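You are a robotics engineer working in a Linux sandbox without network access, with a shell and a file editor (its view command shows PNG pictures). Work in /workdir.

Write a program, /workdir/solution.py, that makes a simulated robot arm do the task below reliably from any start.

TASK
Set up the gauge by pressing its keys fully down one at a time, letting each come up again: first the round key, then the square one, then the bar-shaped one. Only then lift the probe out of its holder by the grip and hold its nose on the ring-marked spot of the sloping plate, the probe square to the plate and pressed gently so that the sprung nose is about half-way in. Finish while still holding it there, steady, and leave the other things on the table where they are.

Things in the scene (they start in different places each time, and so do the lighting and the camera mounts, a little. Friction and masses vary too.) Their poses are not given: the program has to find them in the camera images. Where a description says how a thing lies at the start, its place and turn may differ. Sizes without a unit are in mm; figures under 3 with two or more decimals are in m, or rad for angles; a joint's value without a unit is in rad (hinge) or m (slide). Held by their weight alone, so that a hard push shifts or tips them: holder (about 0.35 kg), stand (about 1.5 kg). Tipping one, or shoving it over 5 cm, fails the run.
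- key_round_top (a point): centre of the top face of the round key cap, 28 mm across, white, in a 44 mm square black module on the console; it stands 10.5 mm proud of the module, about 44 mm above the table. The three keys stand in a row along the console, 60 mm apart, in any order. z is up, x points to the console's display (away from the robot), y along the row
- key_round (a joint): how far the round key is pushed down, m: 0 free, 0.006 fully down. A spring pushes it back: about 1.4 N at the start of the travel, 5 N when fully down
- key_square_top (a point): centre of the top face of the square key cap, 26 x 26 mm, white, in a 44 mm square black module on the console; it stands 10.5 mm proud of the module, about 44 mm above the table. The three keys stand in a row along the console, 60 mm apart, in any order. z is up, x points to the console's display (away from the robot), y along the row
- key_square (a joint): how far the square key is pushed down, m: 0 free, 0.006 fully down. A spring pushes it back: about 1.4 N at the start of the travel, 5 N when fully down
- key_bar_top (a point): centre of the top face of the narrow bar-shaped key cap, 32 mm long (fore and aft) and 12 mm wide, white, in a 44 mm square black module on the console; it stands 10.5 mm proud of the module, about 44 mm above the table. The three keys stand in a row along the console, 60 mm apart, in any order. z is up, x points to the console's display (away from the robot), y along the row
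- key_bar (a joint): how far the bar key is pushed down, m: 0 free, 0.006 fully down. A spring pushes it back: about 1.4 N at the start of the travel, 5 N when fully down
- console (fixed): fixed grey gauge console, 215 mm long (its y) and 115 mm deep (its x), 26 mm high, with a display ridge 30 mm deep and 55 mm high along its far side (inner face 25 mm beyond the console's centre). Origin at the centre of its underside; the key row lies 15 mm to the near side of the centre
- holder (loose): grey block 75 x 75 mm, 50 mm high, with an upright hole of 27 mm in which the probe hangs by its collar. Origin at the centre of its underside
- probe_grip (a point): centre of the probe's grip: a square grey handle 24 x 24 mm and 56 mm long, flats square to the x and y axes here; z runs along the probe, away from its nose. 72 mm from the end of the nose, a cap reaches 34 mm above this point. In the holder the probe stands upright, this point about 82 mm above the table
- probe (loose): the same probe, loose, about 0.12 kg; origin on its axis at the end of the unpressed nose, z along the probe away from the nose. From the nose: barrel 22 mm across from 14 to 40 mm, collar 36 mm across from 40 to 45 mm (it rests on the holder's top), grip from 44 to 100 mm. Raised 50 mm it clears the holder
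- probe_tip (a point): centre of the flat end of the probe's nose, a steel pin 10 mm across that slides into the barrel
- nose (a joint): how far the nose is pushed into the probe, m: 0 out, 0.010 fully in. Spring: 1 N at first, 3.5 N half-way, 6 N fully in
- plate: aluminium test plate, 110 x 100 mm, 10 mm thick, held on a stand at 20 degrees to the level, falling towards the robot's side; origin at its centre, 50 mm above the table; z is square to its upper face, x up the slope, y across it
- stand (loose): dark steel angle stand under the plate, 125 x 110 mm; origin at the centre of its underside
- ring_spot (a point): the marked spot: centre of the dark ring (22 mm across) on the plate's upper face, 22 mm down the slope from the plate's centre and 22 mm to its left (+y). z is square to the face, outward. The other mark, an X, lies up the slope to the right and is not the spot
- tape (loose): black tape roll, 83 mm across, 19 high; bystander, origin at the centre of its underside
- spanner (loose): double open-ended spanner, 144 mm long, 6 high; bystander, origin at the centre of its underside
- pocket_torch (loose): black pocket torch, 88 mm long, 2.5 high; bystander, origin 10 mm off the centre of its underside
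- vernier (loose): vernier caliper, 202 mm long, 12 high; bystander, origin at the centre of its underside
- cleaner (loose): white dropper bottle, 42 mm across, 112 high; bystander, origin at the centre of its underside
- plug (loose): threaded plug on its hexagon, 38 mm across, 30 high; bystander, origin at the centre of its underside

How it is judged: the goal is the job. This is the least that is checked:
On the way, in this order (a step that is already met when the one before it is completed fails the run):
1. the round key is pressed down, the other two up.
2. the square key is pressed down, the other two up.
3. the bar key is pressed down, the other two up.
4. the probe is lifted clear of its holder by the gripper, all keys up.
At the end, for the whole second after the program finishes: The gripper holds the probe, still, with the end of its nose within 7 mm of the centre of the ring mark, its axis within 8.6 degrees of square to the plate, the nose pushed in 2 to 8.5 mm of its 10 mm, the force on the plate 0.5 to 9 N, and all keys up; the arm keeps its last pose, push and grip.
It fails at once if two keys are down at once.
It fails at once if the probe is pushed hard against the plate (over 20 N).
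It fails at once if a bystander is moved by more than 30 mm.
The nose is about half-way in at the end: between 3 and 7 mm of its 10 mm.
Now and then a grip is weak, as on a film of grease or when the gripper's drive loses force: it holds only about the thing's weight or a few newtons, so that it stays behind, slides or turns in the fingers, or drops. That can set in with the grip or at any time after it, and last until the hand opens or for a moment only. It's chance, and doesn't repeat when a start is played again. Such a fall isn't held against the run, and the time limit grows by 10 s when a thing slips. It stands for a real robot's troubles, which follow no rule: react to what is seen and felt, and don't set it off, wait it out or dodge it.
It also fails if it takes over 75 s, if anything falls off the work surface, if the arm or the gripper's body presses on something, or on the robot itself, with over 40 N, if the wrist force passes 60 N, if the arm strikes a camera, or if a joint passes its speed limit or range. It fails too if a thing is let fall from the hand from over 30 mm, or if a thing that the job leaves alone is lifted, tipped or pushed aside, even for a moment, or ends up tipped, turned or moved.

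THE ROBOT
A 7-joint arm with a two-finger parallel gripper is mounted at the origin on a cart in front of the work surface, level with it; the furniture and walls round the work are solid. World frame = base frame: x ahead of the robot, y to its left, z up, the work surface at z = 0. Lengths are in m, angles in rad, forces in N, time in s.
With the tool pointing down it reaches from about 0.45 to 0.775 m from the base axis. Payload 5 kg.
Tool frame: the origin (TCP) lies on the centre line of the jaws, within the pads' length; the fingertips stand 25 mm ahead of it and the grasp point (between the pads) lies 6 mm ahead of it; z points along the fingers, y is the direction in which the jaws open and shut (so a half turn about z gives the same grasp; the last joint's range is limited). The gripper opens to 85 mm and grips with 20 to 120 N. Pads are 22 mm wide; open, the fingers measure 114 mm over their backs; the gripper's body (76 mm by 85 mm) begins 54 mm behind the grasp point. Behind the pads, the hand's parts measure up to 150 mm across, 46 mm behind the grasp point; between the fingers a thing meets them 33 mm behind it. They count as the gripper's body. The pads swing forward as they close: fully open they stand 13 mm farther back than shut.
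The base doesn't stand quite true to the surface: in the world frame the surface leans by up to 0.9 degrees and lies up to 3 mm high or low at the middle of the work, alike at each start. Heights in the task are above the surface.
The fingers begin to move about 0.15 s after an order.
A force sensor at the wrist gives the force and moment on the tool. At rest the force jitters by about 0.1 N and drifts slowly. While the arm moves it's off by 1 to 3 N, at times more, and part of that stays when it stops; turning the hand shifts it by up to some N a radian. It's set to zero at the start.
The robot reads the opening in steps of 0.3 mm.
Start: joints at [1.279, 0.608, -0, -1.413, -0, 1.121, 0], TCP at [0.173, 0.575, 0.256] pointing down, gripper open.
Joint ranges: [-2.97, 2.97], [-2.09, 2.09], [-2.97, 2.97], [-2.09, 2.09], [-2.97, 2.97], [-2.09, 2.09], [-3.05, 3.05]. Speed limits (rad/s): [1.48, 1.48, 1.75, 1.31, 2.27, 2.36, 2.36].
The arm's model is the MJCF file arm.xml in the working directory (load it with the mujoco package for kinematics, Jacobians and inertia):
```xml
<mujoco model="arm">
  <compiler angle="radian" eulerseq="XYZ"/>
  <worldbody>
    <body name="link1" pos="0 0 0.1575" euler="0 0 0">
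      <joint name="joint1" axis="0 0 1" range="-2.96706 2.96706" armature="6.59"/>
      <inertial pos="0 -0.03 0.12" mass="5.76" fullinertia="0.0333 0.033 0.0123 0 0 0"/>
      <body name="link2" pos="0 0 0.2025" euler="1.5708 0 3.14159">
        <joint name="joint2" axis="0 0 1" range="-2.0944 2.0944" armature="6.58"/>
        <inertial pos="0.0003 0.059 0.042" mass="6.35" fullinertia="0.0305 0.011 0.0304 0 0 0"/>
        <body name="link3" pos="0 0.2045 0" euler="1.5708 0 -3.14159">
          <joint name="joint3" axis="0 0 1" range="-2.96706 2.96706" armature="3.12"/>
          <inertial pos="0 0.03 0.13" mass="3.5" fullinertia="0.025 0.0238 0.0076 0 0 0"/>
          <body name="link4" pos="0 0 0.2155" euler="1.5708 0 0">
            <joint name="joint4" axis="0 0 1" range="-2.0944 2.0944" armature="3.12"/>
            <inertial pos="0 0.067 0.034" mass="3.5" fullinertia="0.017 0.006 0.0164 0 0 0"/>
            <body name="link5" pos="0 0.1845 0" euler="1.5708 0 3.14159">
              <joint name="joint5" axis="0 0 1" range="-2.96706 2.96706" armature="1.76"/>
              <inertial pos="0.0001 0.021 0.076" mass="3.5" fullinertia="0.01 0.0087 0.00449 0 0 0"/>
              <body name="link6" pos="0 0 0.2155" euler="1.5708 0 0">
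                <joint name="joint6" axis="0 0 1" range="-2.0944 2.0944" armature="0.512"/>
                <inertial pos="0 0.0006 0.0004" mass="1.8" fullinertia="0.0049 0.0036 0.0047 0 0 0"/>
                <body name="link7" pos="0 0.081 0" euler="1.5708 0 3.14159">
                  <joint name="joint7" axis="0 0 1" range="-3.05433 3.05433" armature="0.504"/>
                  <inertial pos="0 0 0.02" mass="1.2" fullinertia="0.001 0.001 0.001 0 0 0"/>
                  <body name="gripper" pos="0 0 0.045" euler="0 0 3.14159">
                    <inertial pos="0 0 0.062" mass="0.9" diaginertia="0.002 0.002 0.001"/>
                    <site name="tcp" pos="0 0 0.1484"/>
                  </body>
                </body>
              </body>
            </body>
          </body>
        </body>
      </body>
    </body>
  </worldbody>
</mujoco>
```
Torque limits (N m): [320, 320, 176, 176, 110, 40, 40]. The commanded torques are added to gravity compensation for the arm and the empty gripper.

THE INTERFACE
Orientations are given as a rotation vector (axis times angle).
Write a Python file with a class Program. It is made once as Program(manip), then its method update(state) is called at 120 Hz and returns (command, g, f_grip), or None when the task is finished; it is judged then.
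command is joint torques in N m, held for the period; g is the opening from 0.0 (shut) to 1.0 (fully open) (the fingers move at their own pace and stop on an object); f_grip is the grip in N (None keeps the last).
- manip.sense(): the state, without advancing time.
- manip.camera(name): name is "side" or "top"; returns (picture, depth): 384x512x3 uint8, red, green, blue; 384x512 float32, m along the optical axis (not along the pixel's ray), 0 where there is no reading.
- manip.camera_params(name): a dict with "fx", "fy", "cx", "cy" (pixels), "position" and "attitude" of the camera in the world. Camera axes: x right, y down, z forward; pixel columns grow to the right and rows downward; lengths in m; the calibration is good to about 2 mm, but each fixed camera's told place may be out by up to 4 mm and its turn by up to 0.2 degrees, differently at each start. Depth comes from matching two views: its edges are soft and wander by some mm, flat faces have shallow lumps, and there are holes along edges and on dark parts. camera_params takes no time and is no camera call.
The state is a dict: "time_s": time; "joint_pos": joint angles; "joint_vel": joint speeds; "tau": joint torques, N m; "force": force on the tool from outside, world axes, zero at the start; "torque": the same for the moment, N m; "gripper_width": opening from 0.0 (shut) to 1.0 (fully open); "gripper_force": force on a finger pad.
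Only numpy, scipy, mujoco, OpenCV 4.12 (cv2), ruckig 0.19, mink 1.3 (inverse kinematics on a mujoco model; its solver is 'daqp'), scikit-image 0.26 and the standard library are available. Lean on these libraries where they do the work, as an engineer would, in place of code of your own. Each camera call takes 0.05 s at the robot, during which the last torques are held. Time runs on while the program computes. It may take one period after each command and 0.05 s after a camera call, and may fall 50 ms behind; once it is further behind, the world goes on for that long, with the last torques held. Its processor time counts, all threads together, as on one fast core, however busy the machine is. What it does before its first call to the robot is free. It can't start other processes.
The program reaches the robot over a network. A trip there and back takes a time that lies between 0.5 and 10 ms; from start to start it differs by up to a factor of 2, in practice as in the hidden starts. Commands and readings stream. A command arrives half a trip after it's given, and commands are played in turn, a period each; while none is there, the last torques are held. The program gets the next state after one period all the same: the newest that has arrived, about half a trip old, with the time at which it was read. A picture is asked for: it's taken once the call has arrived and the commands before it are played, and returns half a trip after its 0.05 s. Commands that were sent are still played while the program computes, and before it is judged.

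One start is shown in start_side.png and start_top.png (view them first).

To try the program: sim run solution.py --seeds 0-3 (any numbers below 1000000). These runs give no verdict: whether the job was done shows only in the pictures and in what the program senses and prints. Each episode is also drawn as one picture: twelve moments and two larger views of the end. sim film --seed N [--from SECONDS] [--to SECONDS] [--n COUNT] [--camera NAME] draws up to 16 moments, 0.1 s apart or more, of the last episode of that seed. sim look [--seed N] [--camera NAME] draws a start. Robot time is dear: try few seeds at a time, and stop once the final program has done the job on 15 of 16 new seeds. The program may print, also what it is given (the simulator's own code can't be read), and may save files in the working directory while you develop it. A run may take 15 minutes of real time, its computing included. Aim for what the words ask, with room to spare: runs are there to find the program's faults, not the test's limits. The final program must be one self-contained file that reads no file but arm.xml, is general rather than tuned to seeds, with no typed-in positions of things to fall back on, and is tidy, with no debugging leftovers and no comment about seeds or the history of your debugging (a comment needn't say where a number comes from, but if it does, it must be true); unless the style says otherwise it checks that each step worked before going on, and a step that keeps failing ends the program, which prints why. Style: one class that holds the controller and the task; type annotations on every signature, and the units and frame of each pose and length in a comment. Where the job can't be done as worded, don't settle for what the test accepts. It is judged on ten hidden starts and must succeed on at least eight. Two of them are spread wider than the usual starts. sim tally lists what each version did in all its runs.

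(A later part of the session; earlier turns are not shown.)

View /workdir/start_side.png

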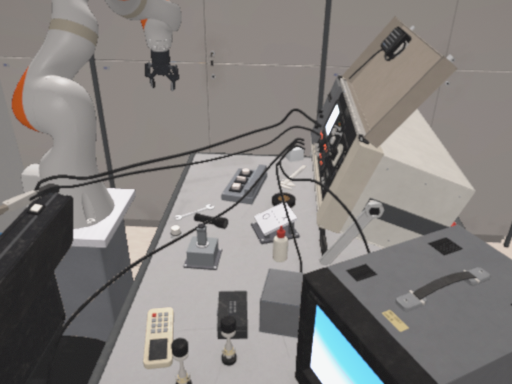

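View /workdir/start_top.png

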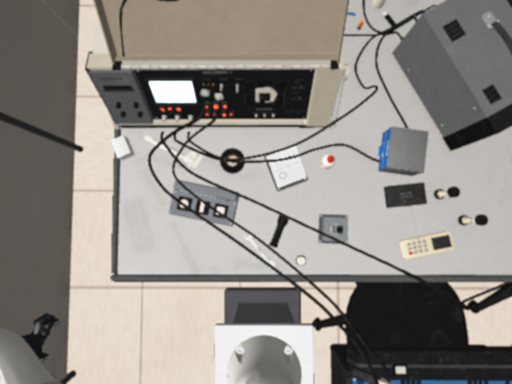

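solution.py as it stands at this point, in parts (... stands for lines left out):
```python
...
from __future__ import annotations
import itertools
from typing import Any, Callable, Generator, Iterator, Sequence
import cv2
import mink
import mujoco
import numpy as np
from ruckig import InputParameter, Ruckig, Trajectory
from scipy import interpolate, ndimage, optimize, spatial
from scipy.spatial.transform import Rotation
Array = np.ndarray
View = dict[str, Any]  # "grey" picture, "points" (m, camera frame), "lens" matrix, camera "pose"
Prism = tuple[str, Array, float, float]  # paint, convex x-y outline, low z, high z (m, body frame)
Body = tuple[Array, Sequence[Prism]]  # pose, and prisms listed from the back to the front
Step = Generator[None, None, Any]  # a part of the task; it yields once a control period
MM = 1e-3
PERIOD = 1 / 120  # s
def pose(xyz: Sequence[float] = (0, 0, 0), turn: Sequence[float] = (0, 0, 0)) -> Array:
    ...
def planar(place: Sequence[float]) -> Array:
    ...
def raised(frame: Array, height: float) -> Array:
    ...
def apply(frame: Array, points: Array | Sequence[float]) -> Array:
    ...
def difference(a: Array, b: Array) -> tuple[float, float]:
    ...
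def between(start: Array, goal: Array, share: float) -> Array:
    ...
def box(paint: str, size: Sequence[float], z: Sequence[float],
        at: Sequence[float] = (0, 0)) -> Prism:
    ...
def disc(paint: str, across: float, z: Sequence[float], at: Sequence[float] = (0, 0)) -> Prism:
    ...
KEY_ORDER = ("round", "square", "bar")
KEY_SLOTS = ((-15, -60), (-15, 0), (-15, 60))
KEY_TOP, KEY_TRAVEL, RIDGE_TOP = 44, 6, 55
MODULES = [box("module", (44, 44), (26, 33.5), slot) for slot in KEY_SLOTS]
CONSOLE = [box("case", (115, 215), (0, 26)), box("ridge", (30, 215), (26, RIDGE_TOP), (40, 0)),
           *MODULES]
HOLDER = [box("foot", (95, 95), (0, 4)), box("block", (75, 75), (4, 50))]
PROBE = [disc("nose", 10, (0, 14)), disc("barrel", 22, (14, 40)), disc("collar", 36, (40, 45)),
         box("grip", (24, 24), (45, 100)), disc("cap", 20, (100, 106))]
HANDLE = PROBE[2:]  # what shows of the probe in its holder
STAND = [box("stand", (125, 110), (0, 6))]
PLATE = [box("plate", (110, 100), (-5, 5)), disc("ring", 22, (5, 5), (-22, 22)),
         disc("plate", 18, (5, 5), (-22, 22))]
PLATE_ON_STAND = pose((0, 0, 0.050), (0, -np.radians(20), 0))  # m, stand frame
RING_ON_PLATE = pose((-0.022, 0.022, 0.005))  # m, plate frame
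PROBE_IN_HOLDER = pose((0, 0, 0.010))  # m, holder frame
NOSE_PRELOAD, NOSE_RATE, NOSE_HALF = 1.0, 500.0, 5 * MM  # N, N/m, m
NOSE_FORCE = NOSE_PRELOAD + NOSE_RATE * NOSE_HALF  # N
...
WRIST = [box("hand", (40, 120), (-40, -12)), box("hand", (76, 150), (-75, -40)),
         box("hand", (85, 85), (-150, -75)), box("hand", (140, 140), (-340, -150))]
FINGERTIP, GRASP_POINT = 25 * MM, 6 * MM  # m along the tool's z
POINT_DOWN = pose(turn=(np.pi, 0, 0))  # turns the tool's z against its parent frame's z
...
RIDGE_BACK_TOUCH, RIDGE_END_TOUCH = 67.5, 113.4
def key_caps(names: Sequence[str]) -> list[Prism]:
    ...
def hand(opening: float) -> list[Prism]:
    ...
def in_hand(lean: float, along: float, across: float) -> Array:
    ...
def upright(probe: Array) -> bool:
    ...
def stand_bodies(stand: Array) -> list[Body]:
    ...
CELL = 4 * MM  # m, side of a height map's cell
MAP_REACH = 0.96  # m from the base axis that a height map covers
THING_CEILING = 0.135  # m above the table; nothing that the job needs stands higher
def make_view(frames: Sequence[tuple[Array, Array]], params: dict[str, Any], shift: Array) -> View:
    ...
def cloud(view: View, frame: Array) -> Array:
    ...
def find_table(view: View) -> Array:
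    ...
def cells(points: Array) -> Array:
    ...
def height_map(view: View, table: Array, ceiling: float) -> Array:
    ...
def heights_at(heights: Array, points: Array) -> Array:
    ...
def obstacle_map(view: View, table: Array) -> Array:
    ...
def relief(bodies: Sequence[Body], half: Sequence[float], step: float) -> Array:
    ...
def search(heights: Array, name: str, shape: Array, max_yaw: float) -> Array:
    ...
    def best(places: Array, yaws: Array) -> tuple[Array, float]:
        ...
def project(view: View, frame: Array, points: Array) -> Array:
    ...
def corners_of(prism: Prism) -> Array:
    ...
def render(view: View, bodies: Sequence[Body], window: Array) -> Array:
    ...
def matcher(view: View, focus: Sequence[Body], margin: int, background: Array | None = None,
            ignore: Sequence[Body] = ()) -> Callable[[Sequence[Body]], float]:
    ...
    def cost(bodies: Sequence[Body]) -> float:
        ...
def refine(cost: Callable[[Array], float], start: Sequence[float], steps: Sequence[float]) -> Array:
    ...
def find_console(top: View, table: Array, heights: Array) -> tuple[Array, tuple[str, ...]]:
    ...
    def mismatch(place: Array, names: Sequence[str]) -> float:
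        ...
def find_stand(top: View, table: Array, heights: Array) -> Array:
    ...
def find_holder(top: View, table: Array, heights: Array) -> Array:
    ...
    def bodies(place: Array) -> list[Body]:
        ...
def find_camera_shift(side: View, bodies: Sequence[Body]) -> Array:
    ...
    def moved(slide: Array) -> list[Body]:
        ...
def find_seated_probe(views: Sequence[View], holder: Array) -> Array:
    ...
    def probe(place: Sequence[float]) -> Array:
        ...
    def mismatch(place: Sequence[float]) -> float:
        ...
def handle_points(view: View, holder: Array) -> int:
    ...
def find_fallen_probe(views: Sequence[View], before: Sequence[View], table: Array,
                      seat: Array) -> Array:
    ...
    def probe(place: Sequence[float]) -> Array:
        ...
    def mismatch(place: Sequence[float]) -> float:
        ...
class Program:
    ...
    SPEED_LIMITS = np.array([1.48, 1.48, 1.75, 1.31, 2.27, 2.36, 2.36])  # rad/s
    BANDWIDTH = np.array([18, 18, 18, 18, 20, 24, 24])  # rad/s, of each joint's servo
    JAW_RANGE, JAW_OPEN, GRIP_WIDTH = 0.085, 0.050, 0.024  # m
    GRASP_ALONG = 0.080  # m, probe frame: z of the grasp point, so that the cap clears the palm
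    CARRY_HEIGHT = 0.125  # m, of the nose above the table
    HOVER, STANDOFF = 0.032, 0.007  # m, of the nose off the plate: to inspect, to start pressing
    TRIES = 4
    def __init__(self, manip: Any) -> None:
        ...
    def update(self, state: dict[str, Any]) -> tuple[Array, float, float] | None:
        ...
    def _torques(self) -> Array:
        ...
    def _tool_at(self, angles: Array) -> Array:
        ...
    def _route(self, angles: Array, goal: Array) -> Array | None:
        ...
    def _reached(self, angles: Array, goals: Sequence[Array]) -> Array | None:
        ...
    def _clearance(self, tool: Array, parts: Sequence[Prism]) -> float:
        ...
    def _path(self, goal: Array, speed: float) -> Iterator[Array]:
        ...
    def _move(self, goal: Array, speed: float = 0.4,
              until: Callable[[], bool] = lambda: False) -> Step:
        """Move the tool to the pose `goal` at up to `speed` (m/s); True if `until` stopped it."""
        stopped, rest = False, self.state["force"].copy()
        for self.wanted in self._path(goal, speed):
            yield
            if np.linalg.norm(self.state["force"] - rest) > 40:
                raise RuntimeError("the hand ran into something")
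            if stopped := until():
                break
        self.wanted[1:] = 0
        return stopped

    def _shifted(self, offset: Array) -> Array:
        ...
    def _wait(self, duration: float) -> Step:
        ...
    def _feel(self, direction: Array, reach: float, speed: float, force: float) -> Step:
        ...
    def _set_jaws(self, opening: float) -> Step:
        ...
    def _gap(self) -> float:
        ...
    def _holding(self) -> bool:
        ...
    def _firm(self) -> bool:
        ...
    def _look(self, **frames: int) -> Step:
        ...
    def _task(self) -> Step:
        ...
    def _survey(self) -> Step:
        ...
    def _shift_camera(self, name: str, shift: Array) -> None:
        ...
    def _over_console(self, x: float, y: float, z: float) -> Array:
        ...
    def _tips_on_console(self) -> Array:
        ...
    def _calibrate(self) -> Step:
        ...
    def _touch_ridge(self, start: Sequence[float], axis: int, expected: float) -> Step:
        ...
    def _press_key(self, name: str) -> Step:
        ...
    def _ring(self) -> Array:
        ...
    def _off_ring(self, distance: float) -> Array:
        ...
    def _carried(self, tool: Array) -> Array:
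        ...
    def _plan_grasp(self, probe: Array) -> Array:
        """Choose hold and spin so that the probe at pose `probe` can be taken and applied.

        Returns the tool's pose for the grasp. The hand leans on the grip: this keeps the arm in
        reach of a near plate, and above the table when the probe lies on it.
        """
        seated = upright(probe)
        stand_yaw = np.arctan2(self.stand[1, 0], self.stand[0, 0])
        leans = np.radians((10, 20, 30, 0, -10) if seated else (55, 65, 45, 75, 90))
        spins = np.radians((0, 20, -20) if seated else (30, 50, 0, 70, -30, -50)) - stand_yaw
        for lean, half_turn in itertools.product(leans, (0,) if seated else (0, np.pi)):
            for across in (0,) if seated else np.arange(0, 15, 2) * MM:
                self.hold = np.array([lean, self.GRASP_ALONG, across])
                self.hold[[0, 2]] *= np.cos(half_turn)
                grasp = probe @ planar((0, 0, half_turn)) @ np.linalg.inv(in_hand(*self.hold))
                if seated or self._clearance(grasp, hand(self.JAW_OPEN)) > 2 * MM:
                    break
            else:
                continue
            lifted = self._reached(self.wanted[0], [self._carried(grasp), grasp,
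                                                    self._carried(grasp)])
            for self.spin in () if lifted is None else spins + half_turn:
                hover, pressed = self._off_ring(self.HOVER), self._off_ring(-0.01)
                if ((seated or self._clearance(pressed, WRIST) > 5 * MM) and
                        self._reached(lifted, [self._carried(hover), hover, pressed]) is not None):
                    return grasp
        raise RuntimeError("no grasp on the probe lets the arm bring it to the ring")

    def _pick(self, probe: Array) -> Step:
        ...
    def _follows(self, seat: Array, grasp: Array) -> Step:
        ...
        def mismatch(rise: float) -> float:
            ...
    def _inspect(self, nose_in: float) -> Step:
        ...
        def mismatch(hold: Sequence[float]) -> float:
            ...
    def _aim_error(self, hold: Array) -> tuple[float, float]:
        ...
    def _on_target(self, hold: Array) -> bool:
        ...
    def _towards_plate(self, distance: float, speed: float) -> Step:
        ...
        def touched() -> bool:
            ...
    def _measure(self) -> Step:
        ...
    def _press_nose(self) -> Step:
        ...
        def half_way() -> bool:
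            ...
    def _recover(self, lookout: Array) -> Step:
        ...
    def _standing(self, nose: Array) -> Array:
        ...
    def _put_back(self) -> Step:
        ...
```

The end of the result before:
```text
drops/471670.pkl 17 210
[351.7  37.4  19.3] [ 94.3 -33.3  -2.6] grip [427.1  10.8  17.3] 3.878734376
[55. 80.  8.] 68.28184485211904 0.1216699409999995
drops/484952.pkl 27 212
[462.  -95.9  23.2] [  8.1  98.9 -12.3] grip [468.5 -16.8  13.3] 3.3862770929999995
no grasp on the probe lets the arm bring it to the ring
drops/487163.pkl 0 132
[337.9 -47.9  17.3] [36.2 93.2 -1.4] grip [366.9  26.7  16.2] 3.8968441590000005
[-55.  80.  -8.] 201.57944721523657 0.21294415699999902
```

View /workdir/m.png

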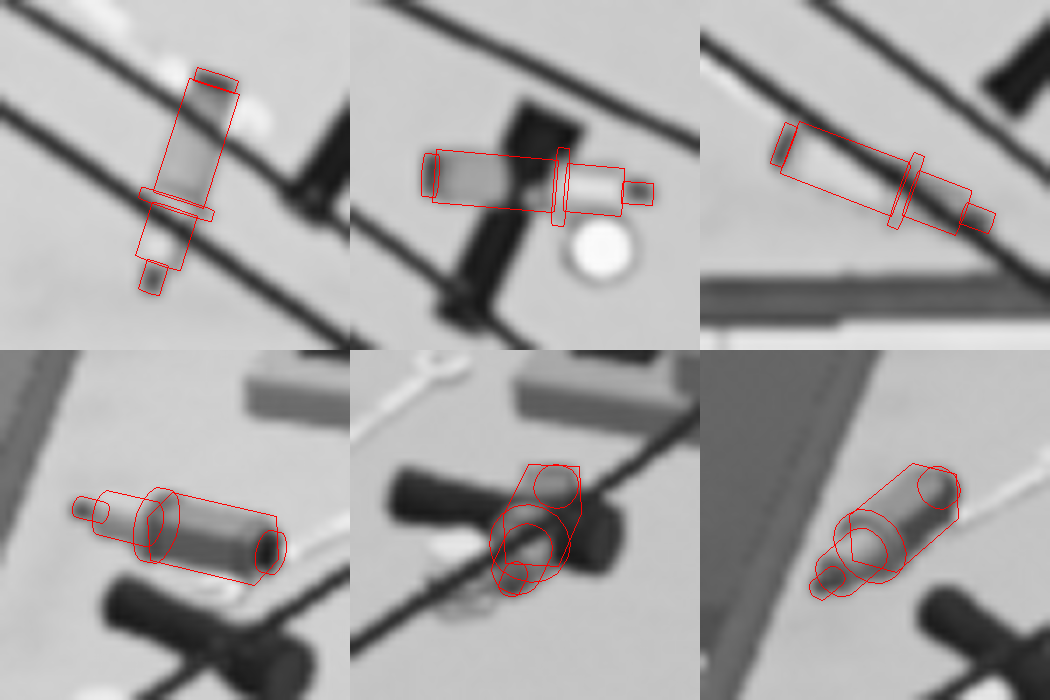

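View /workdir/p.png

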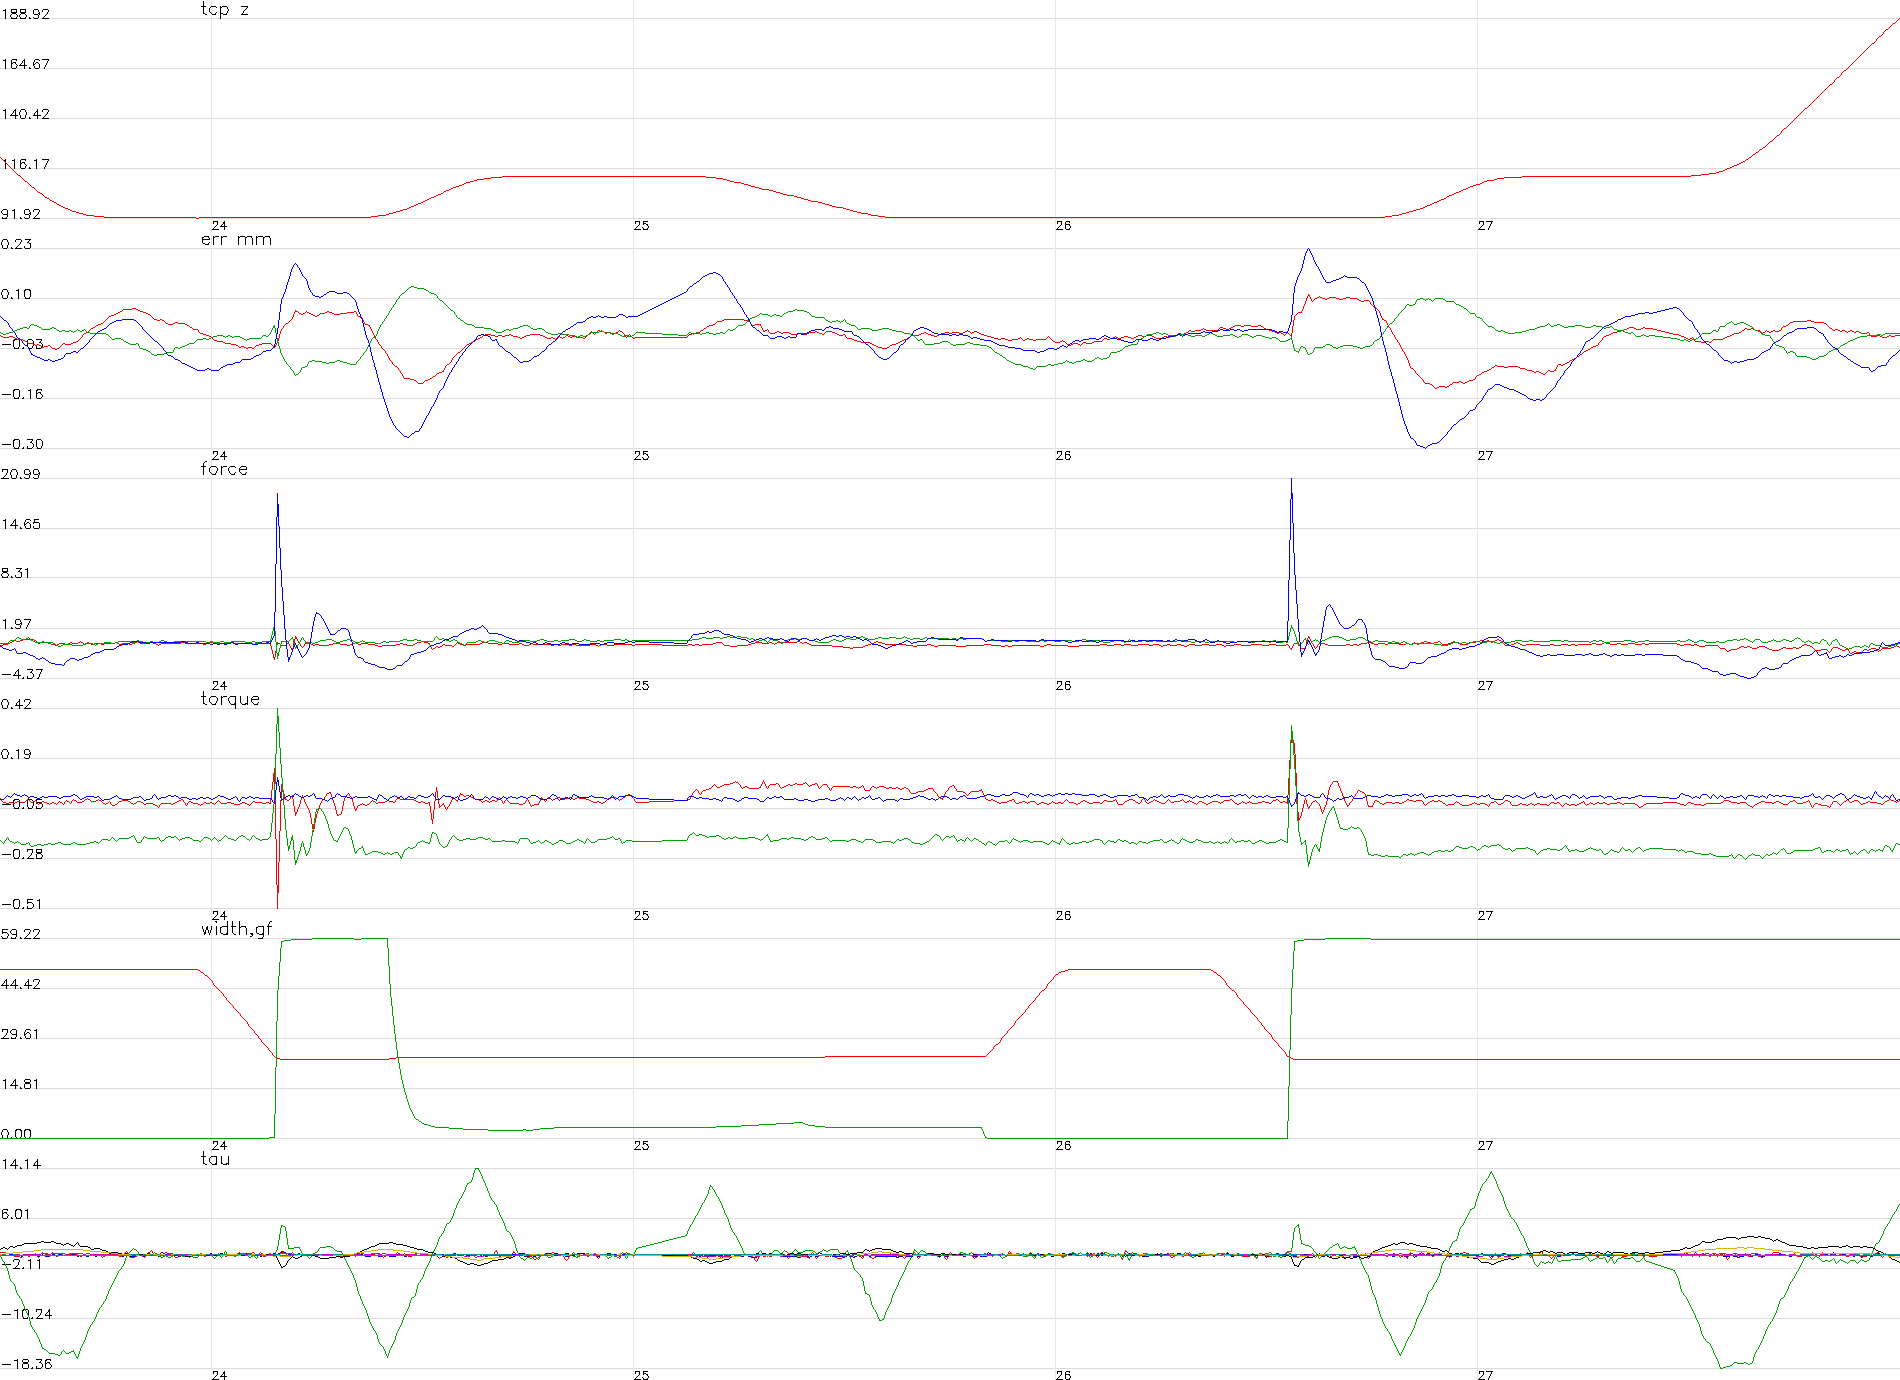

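```bash
cd /workdir; python - <<'E'
s=open('solution.py').read()
def rep(a,b):
    global s
    assert s.count(a)==1,a
    s=s.replace(a,b)
rep('''            if np.linalg.norm(self.state["force"] - rest) > 40:
                raise RuntimeError("the hand ran into something")
            if stopped := until():
                break
''','''            if stopped := until():
                break
            if np.linalg.norm(self.state["force"] - rest) > 40:
                raise RuntimeError("the hand ran into something")
''')
rep('''            for across in (0,) if seated else np.arange(0, 15, 2) * MM:
                self.hold = np.array([lean, self.GRASP_ALONG, across])
''','''            for along, across in itertools.product((0, 8 * MM), np.arange(0, 15, 2) * MM):
                self.hold = np.array([lean, self.GRASP_ALONG + along, across])
''')
rep("(30, 50, 0, 70, -30, -50)","(30, 50, 0, 70, -30, -50, 90, -75)")
open('solution.py','w').write(s)
E
cat > tp.py <<'E'
import pickle,cv2,numpy as np,time,glob,collections
from solution import *
rng=np.random.default_rng(0); ok=collections.Counter(); tm=[]
for n in sorted(glob.glob('logs/*.pkl')):
    L,(looks,K)=pickle.load(open(n,'rb'))
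    p=Program(None); p.__dict__.update(K); p.wanted[0]=L[0][8]; T=K['table']; k=0
    while k<8:
        x,y,a=rng.uniform(.36,.62),rng.uniform(-.3,.1),rng.uniform(-np.pi,np.pi)
        q=pose((x,y,.016),(0,0,a))@pose(turn=(0,-np.pi/2-.1,0))@pose((0,0,-.06))
        if heights_at(K['obstacles'],apply(q,np.outer(np.linspace(0,.106,12),(0,0,1)))).max()>0: continue
        k+=1; t=time.process_time()
        try: p._plan_grasp(T@q); ok[abs(round(p.hold[0]*57.3))]+=1
        except RuntimeError: ok['none']+=1; print('none',round(x,2),round(y,2),round(a*57.3),K['stand'][:2,3].round(2))
        tm.append(time.process_time()-t)
print(ok,max(tm))
E
OMP_NUM_THREADS=1 python tp.py
(cat solution.py hook.py inj.py; echo "MODES={'484952':('open',.2,.4,40),'487208':('open',1.9,.4,40),'471670':('open',1.9,.4,40),'487163':('open',.6,.035,26)};DEF=None") > dev.py; time sim run dev.py --seeds 0-3 | grep -v '^ *$'
```

```text
none 0.52 -0.01 16 [ 0.66 -0.15]
none 0.41 0.05 15 [ 0.66 -0.15]
none 0.49 0.06 156 [ 0.66 -0.15]
none 0.45 -0.07 -64 [ 0.62 -0.05]
none 0.45 -0.24 -18 [ 0.62 -0.05]
none 0.41 0.08 -49 [ 0.63 -0.12]
none 0.37 -0.01 41 [ 0.63 -0.12]
none 0.38 0.04 -156 [ 0.63 -0.12]
none 0.51 0.04 -128 [ 0.64 -0.15]
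none 0.47 0.06 -165 [ 0.64 -0.15]
none 0.38 -0.15 -25 [ 0.64 -0.15]
none 0.51 -0.3 98 [ 0.64 -0.14]
none 0.38 -0.1 88 [ 0.64 -0.14]
none 0.55 -0.26 -38 [ 0.64 -0.14]
none 0.56 0.07 -134 [ 0.64 -0.14]
none 0.52 -0.1 -121 [ 0.64 -0.14]
none 0.39 -0.14 -180 [ 0.64 -0.14]
none 0.58 -0.13 173 [ 0.66 -0.08]
none 0.51 -0.26 -39 [ 0.66 -0.08]
none 0.38 -0.11 -26 [ 0.66 -0.08]
none 0.54 -0.07 117 [ 0.66 -0.08]
none 0.45 -0.23 -39 [ 0.64 -0.1 ]
none 0.39 -0.01 -79 [ 0.64 -0.1 ]
none 0.41 0.05 23 [ 0.64 -0.1 ]
none 0.37 -0.23 138 [ 0.64 -0.1 ]
none 0.57 -0.08 -100 [ 0.64 -0.1 ]
none 0.46 0.1 153 [0.64 0.04]
none 0.62 -0.19 119 [0.53 0.03]
none 0.62 0.03 100 [0.53 0.03]
none 0.5 -0.21 100 [0.53 0.03]
none 0.52 -0.13 41 [0.53 0.03]
none 0.41 0.09 62 [0.53 0.03]
none 0.48 -0.2 -124 [0.53 0.03]
none 0.61 0.06 166 [ 0.54 -0.06]
none 0.41 -0.18 27 [ 0.54 -0.06]
none 0.4 -0.22 -24 [ 0.54 -0.06]
none 0.59 -0.17 3 [ 0.54 -0.06]
none 0.43 -0.01 25 [ 0.54 -0.06]
none 0.54 -0.07 46 [ 0.61 -0.14]
none 0.46 -0.11 -102 [ 0.61 -0.14]
none 0.38 -0.07 85 [ 0.61 -0.14]
none 0.57 -0.06 -133 [ 0.61 -0.14]
none 0.48 0.06 -15 [ 0.61 -0.14]
none 0.36 -0.01 64 [ 0.61 -0.14]
none 0.4 -0.0 61 [ 0.58 -0.02]
none 0.47 -0.25 59 [ 0.58 -0.02]
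Counter({'none': 46, 55: 30, 65: 8, 75: 6, 90: 5, 45: 1}) 0.6987096219999955
seed 0: ran (39.66 s, 2.6 s of it while the program computed)
  peaks (forces smoothed over 0.04 s; joint_speed as a share of its limit): {'wrist_N': 9.46, 'joint_speed': 0.7}
  printed:
    id 484952
    t 11.7 ('square', 'round', 'bar') shift [-3.3 -0.1 -1.7] [-0.7  0.1 -1.7] stand [ 642.9 -101.7]
     plan [10. 80.  0.] -9
     t 16.2 gap 23.2 [ 0.7 -0.3  1.4] hold [10. 80.  0.]
    inject ('open', 0.2, 0.4, 40) at 17.8
    The probe is out of the hand; looking for it.
     t 19.9 gap 49.9 [ 0.3 -0.4  0.2] hold [10. 80.  0.]
     t 23.0 found [ 528.  -211.1   22.7] axis [-34.2  93.3 -11.5]
     plan [55. 80. 12.] 21
     t 28.5 gap 22.6 [ 0.2 -0.7  1.9] hold [55. 80. 12.]
     t 33.4 seen [54.4 80.8 13.4] tip diff [-0.7 -0.   2.1] gf 60
     t 37.5 seen [53.5 81.  12.7] tip diff [-0.4 -0.   0.5] gf 61
    Nose in by 5.0 mm with 3.5 N, 0.7 mm off the ring's centre, 0.9 degrees off square; grip 61 N.
    Done at 38.3 s: the nose is held on the ring.
seed 1: ran (31.81 s, 2.02 s of it while the program computed)
  peaks (forces smoothed over 0.04 s; joint_speed as a share of its limit): {'wrist_N': 10.29, 'joint_speed': 0.67}
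  printed:
    id 487208
    t 10.5 ('round', 'bar', 'square') shift [ 2.7 -5.4  4.6] [-1.6 -6.2  3.7] stand [536.9 -56.7]
     plan [10. 80.  0.] -21
     t 15.2 gap 23.2 [-0.1  0.3  1.8] hold [10. 80.  0.]
    inject ('open', 1.9, 0.4, 40) at 16.7
     t 18.7 seen [10.6 80.   1.3] tip diff [-0.4 -0.   0.1] gf 59
    The probe did not settle on the ring.
    The probe is out of the hand; looking for it.
     t 25.6 gap 49.9 [-0.3  0.1  0.1] hold [10.6 80.   1.3]
     t 28.9 found [414.3  31.4  21.2] axis [-93.  -35.3  -9.9]
    Stopped at 30.4 s: no grasp on the probe lets the arm bring it to the ring
seed 2: ran (41.93 s, 2.19 s of it while the program computed)
  peaks (forces smoothed over 0.04 s; joint_speed as a share of its limit): {'wrist_N': 7.16, 'joint_speed': 0.7}
  printed:
    id 471670
    t 11.2 ('bar', 'round', 'square') shift [-3.  -2.  -0.6] [-1.  -3.  -2.7] stand [658.9 -75.4]
     plan [10. 80.  0.] 18
     t 15.8 gap 25.4 [-0.3 -0.   3.9] hold [10. 80.  0.]
    inject ('open', 1.9, 0.4, 40) at 17.4
     t 19.9 seen [-5.1 99.2  0.5] tip diff [-23.3  -0.   20. ] gf 0
    The probe has moved in the fingers; aiming anew.
    The probe is out of the hand; looking for it.
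     t 22.2 gap 49.9 [-0.1 -0.1 -0.1] hold [-5.1 99.2  0.5]
     t 25.3 found [352.   40.1  17.9] axis [ 95.2 -30.6  -0.4]
     plan [55. 80.  8.] 68
     t 30.8 gap 22.9 [-0.1  0.4  3.1] hold [55. 80.  8.]
     t 35.8 seen [55.7 80.9  8.5] tip diff [ 1.1 -0.   0.1] gf 60
     t 39.8 seen [55.1 80.9  8.3] tip diff [-0.4 -0.   0.5] gf 60
    Nose in by 5.1 mm with 3.5 N, 0.7 mm off the ring's centre, 0.6 degrees off square; grip 60 N.
    Done at 40.6 s: the nose is held on the ring.
seed 3: ran (24.83 s, 1.22 s of it while the program computed)
  peaks (forces smoothed over 0.04 s; joint_speed as a share of its limit): {'wrist_N': 10.57, 'joint_speed': 0.57}
  printed:
    id 487163
    t 10.2 ('bar', 'square', 'round') shift [ 0.7  4.2 -1.7] [-2.   5.8  1.4] stand [530.2  30.2]
     plan [10. 80.  0.] 22
     t 14.9 gap 23.4 [-0.1 -0.4  2.1] hold [10. 80.  0.]
    inject ('open', 0.6, 0.035, 26) at 16.4
     t 18.8 seen [10.1 90.7  1.4] tip diff [ 0.5 -0.  10.7] gf 60
    The probe has moved in the fingers; aiming anew.
     t 22.8 seen [10.1 90.6  1.4] tip diff [ 0.1  0.  -0.1] gf 61
    Nose in by 4.6 mm with 3.3 N, 0.2 mm off the ring's centre, 0.1 degrees off square; grip 61 N.
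    Done at 23.5 s: the nose is held on the ring.
seed 0 drawn, picture: /workdir/pics/film_35_0.png
seed 1 drawn, picture: /workdir/pics/film_35_1.png
seed 2 drawn, picture: /workdir/pics/film_35_2.png
seed 3 drawn, picture: /workdir/pics/film_35_3.png
4 run

real	4m47.899s
user	0m0.105s
sys	0m0.034s
```

View /workdir/pics/film_35_2.png

```bash
cd /workdir; cp logs/487208.pkl drops/; cat > tp2.py <<'E'
import pickle,cv2,numpy as np,time,glob,collections
from solution import *
np.set_printoptions(precision=2,suppress=True,linewidth=200)
for n in ['logs/487208.pkl','logs/455935.pkl']:
    L,(looks,K)=pickle.load(open(n,'rb'))
    p=Program(None); p.__dict__.update(K); p.wanted[0]=L[0][8]; T=K['table']; sy=np.arctan2(K['stand'][1,0],K['stand'][0,0])
    q0=L[len(L)*3//4][8]
    for lean in (45,55,65,75,90,105):
        o=[]
        for sp in (-110,-90,-75,-50,-30,0,30,50,70,90,110):
            p.hold=np.array([np.radians(lean),.08,.008]); p.spin=np.radians(sp)-sy; pr=p._off_ring(-.01)
            mid=pose((.55,0,.25))@POINT_DOWN
            a=p._route(p._route(L[0][8],mid)[-1],p._carried(p._off_ring(.03))); b=None if a is None else p._route(a[-1],pr)
            o.append('%4d%s'%(p._clearance(pr,WRIST)*1e3,' X ' if b is None else 'q%+d'%(b[-1][6]*57.3)))
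        print(lean,*o)
cv2.imwrite('m.png',cv2.resize(cv2.applyColorMap((K['obstacles']/.3*255).clip(0,255).astype(np.uint8),cv2.COLORMAP_TURBO)[::-1,::-1],None,fx=3,fy=3))
E
python tp2.py
```

View /workdir/m.png

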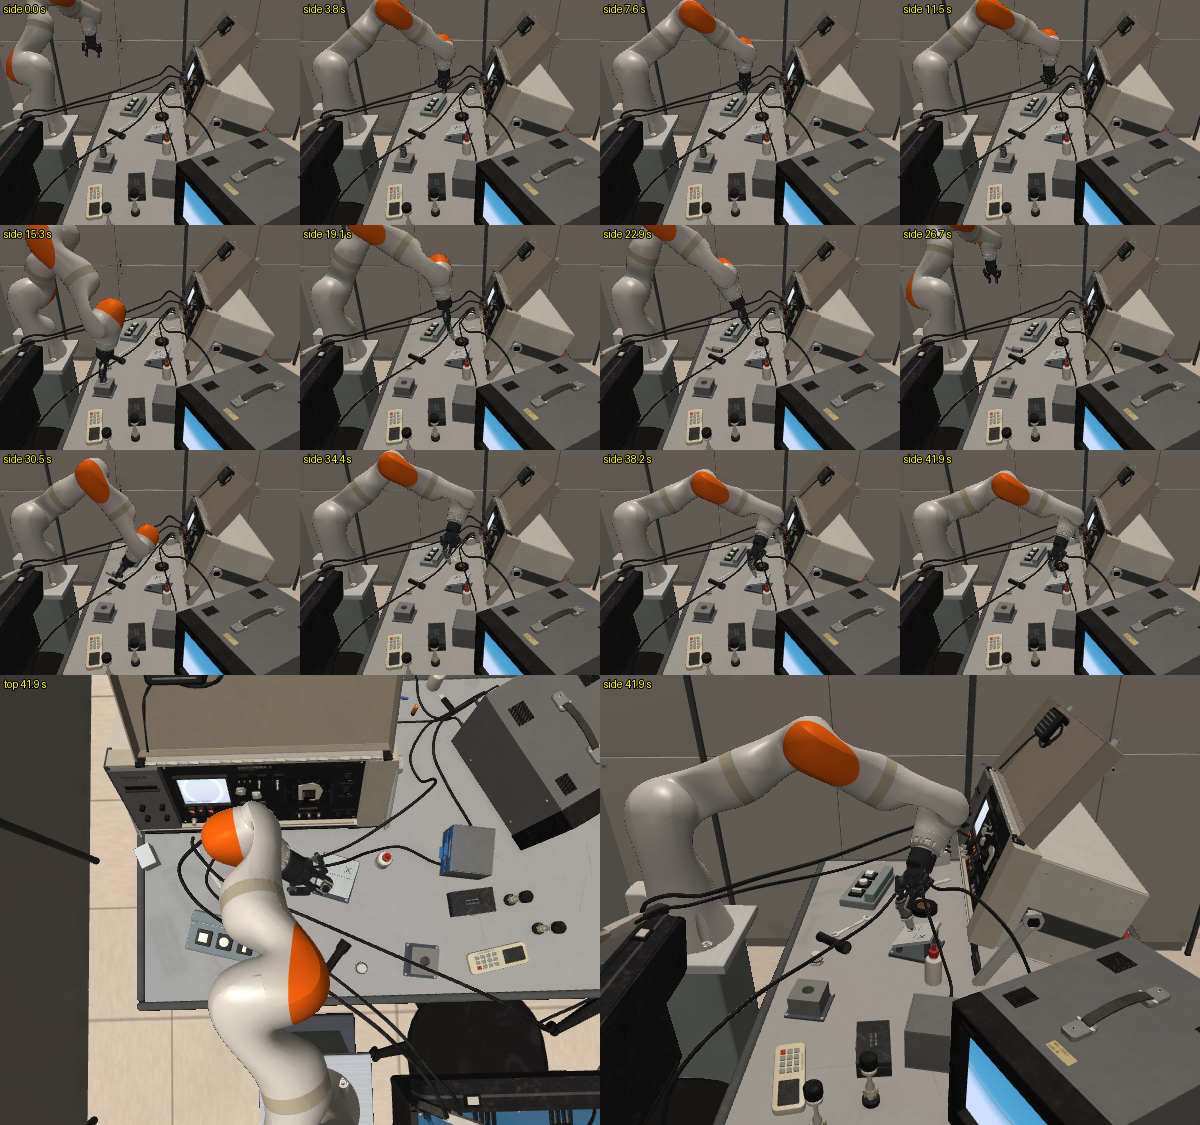

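```text
45   68q+4   67q+5   68q+5   69q+1   71q-3   68q-12   68q-19   70q-21   69q-18   70q-8   72 X 
55   62q+2   63q+4   63q+5   64q+2   66q-2   64q-11   63q-18   65q-18   64q-14   66q-5   68 X 
65   44q+0   45q+4   44q+5   58q+3   59q-1   59q-11   58q-17   58q-17   60q-12   60q-2   65 X 
75   17q+0   22q+4   16q+6   46q+4   24 X     5q-11   47q-17   48q-16   50q-11   56q-1   61 X 
90  -50q+0  -32q+5  -32 X    12 X  -134 X   -97 X   -32 X    33q-17   35q-10   19q+0   14q+13
105 -126 X   -97 X   -83 X   -49 X  -217 X  -189 X  -135 X   -16 X    20q-11  -71q+0  -80q+12
45    4q+18   53q+19   70q+17   70q+10   69q+1   71q-12   71q-24   70q-28   69q-27   77q-19   79q-5
55    2q+16   55q+18   66q+18   65q+12   65q+3   -8q-12   66q-24   65q-26   65q-23   73q-15   78q-1
65    3q+15   51q+19   57q+20   57 X    20 X   -79 X   -71q-25   59q-26   60q-22   69q-12   69q+0
75    5q+16   16q+22   17q+25   47 X   -57 X  -145 X  -139 X   -55q-27   56q-21   50q-11   45q+2
90  -39q+18  -64 X   -62 X   -20 X  -194 X  -232 X  -223 X  -216 X    -5q-23  -13q-11  -24q+2
105 -127 X  -152 X  -147 X   -52 X  -297 X  -300 X  -310 X  -302 X  -151q-29  -92q-14 -111q+0
```

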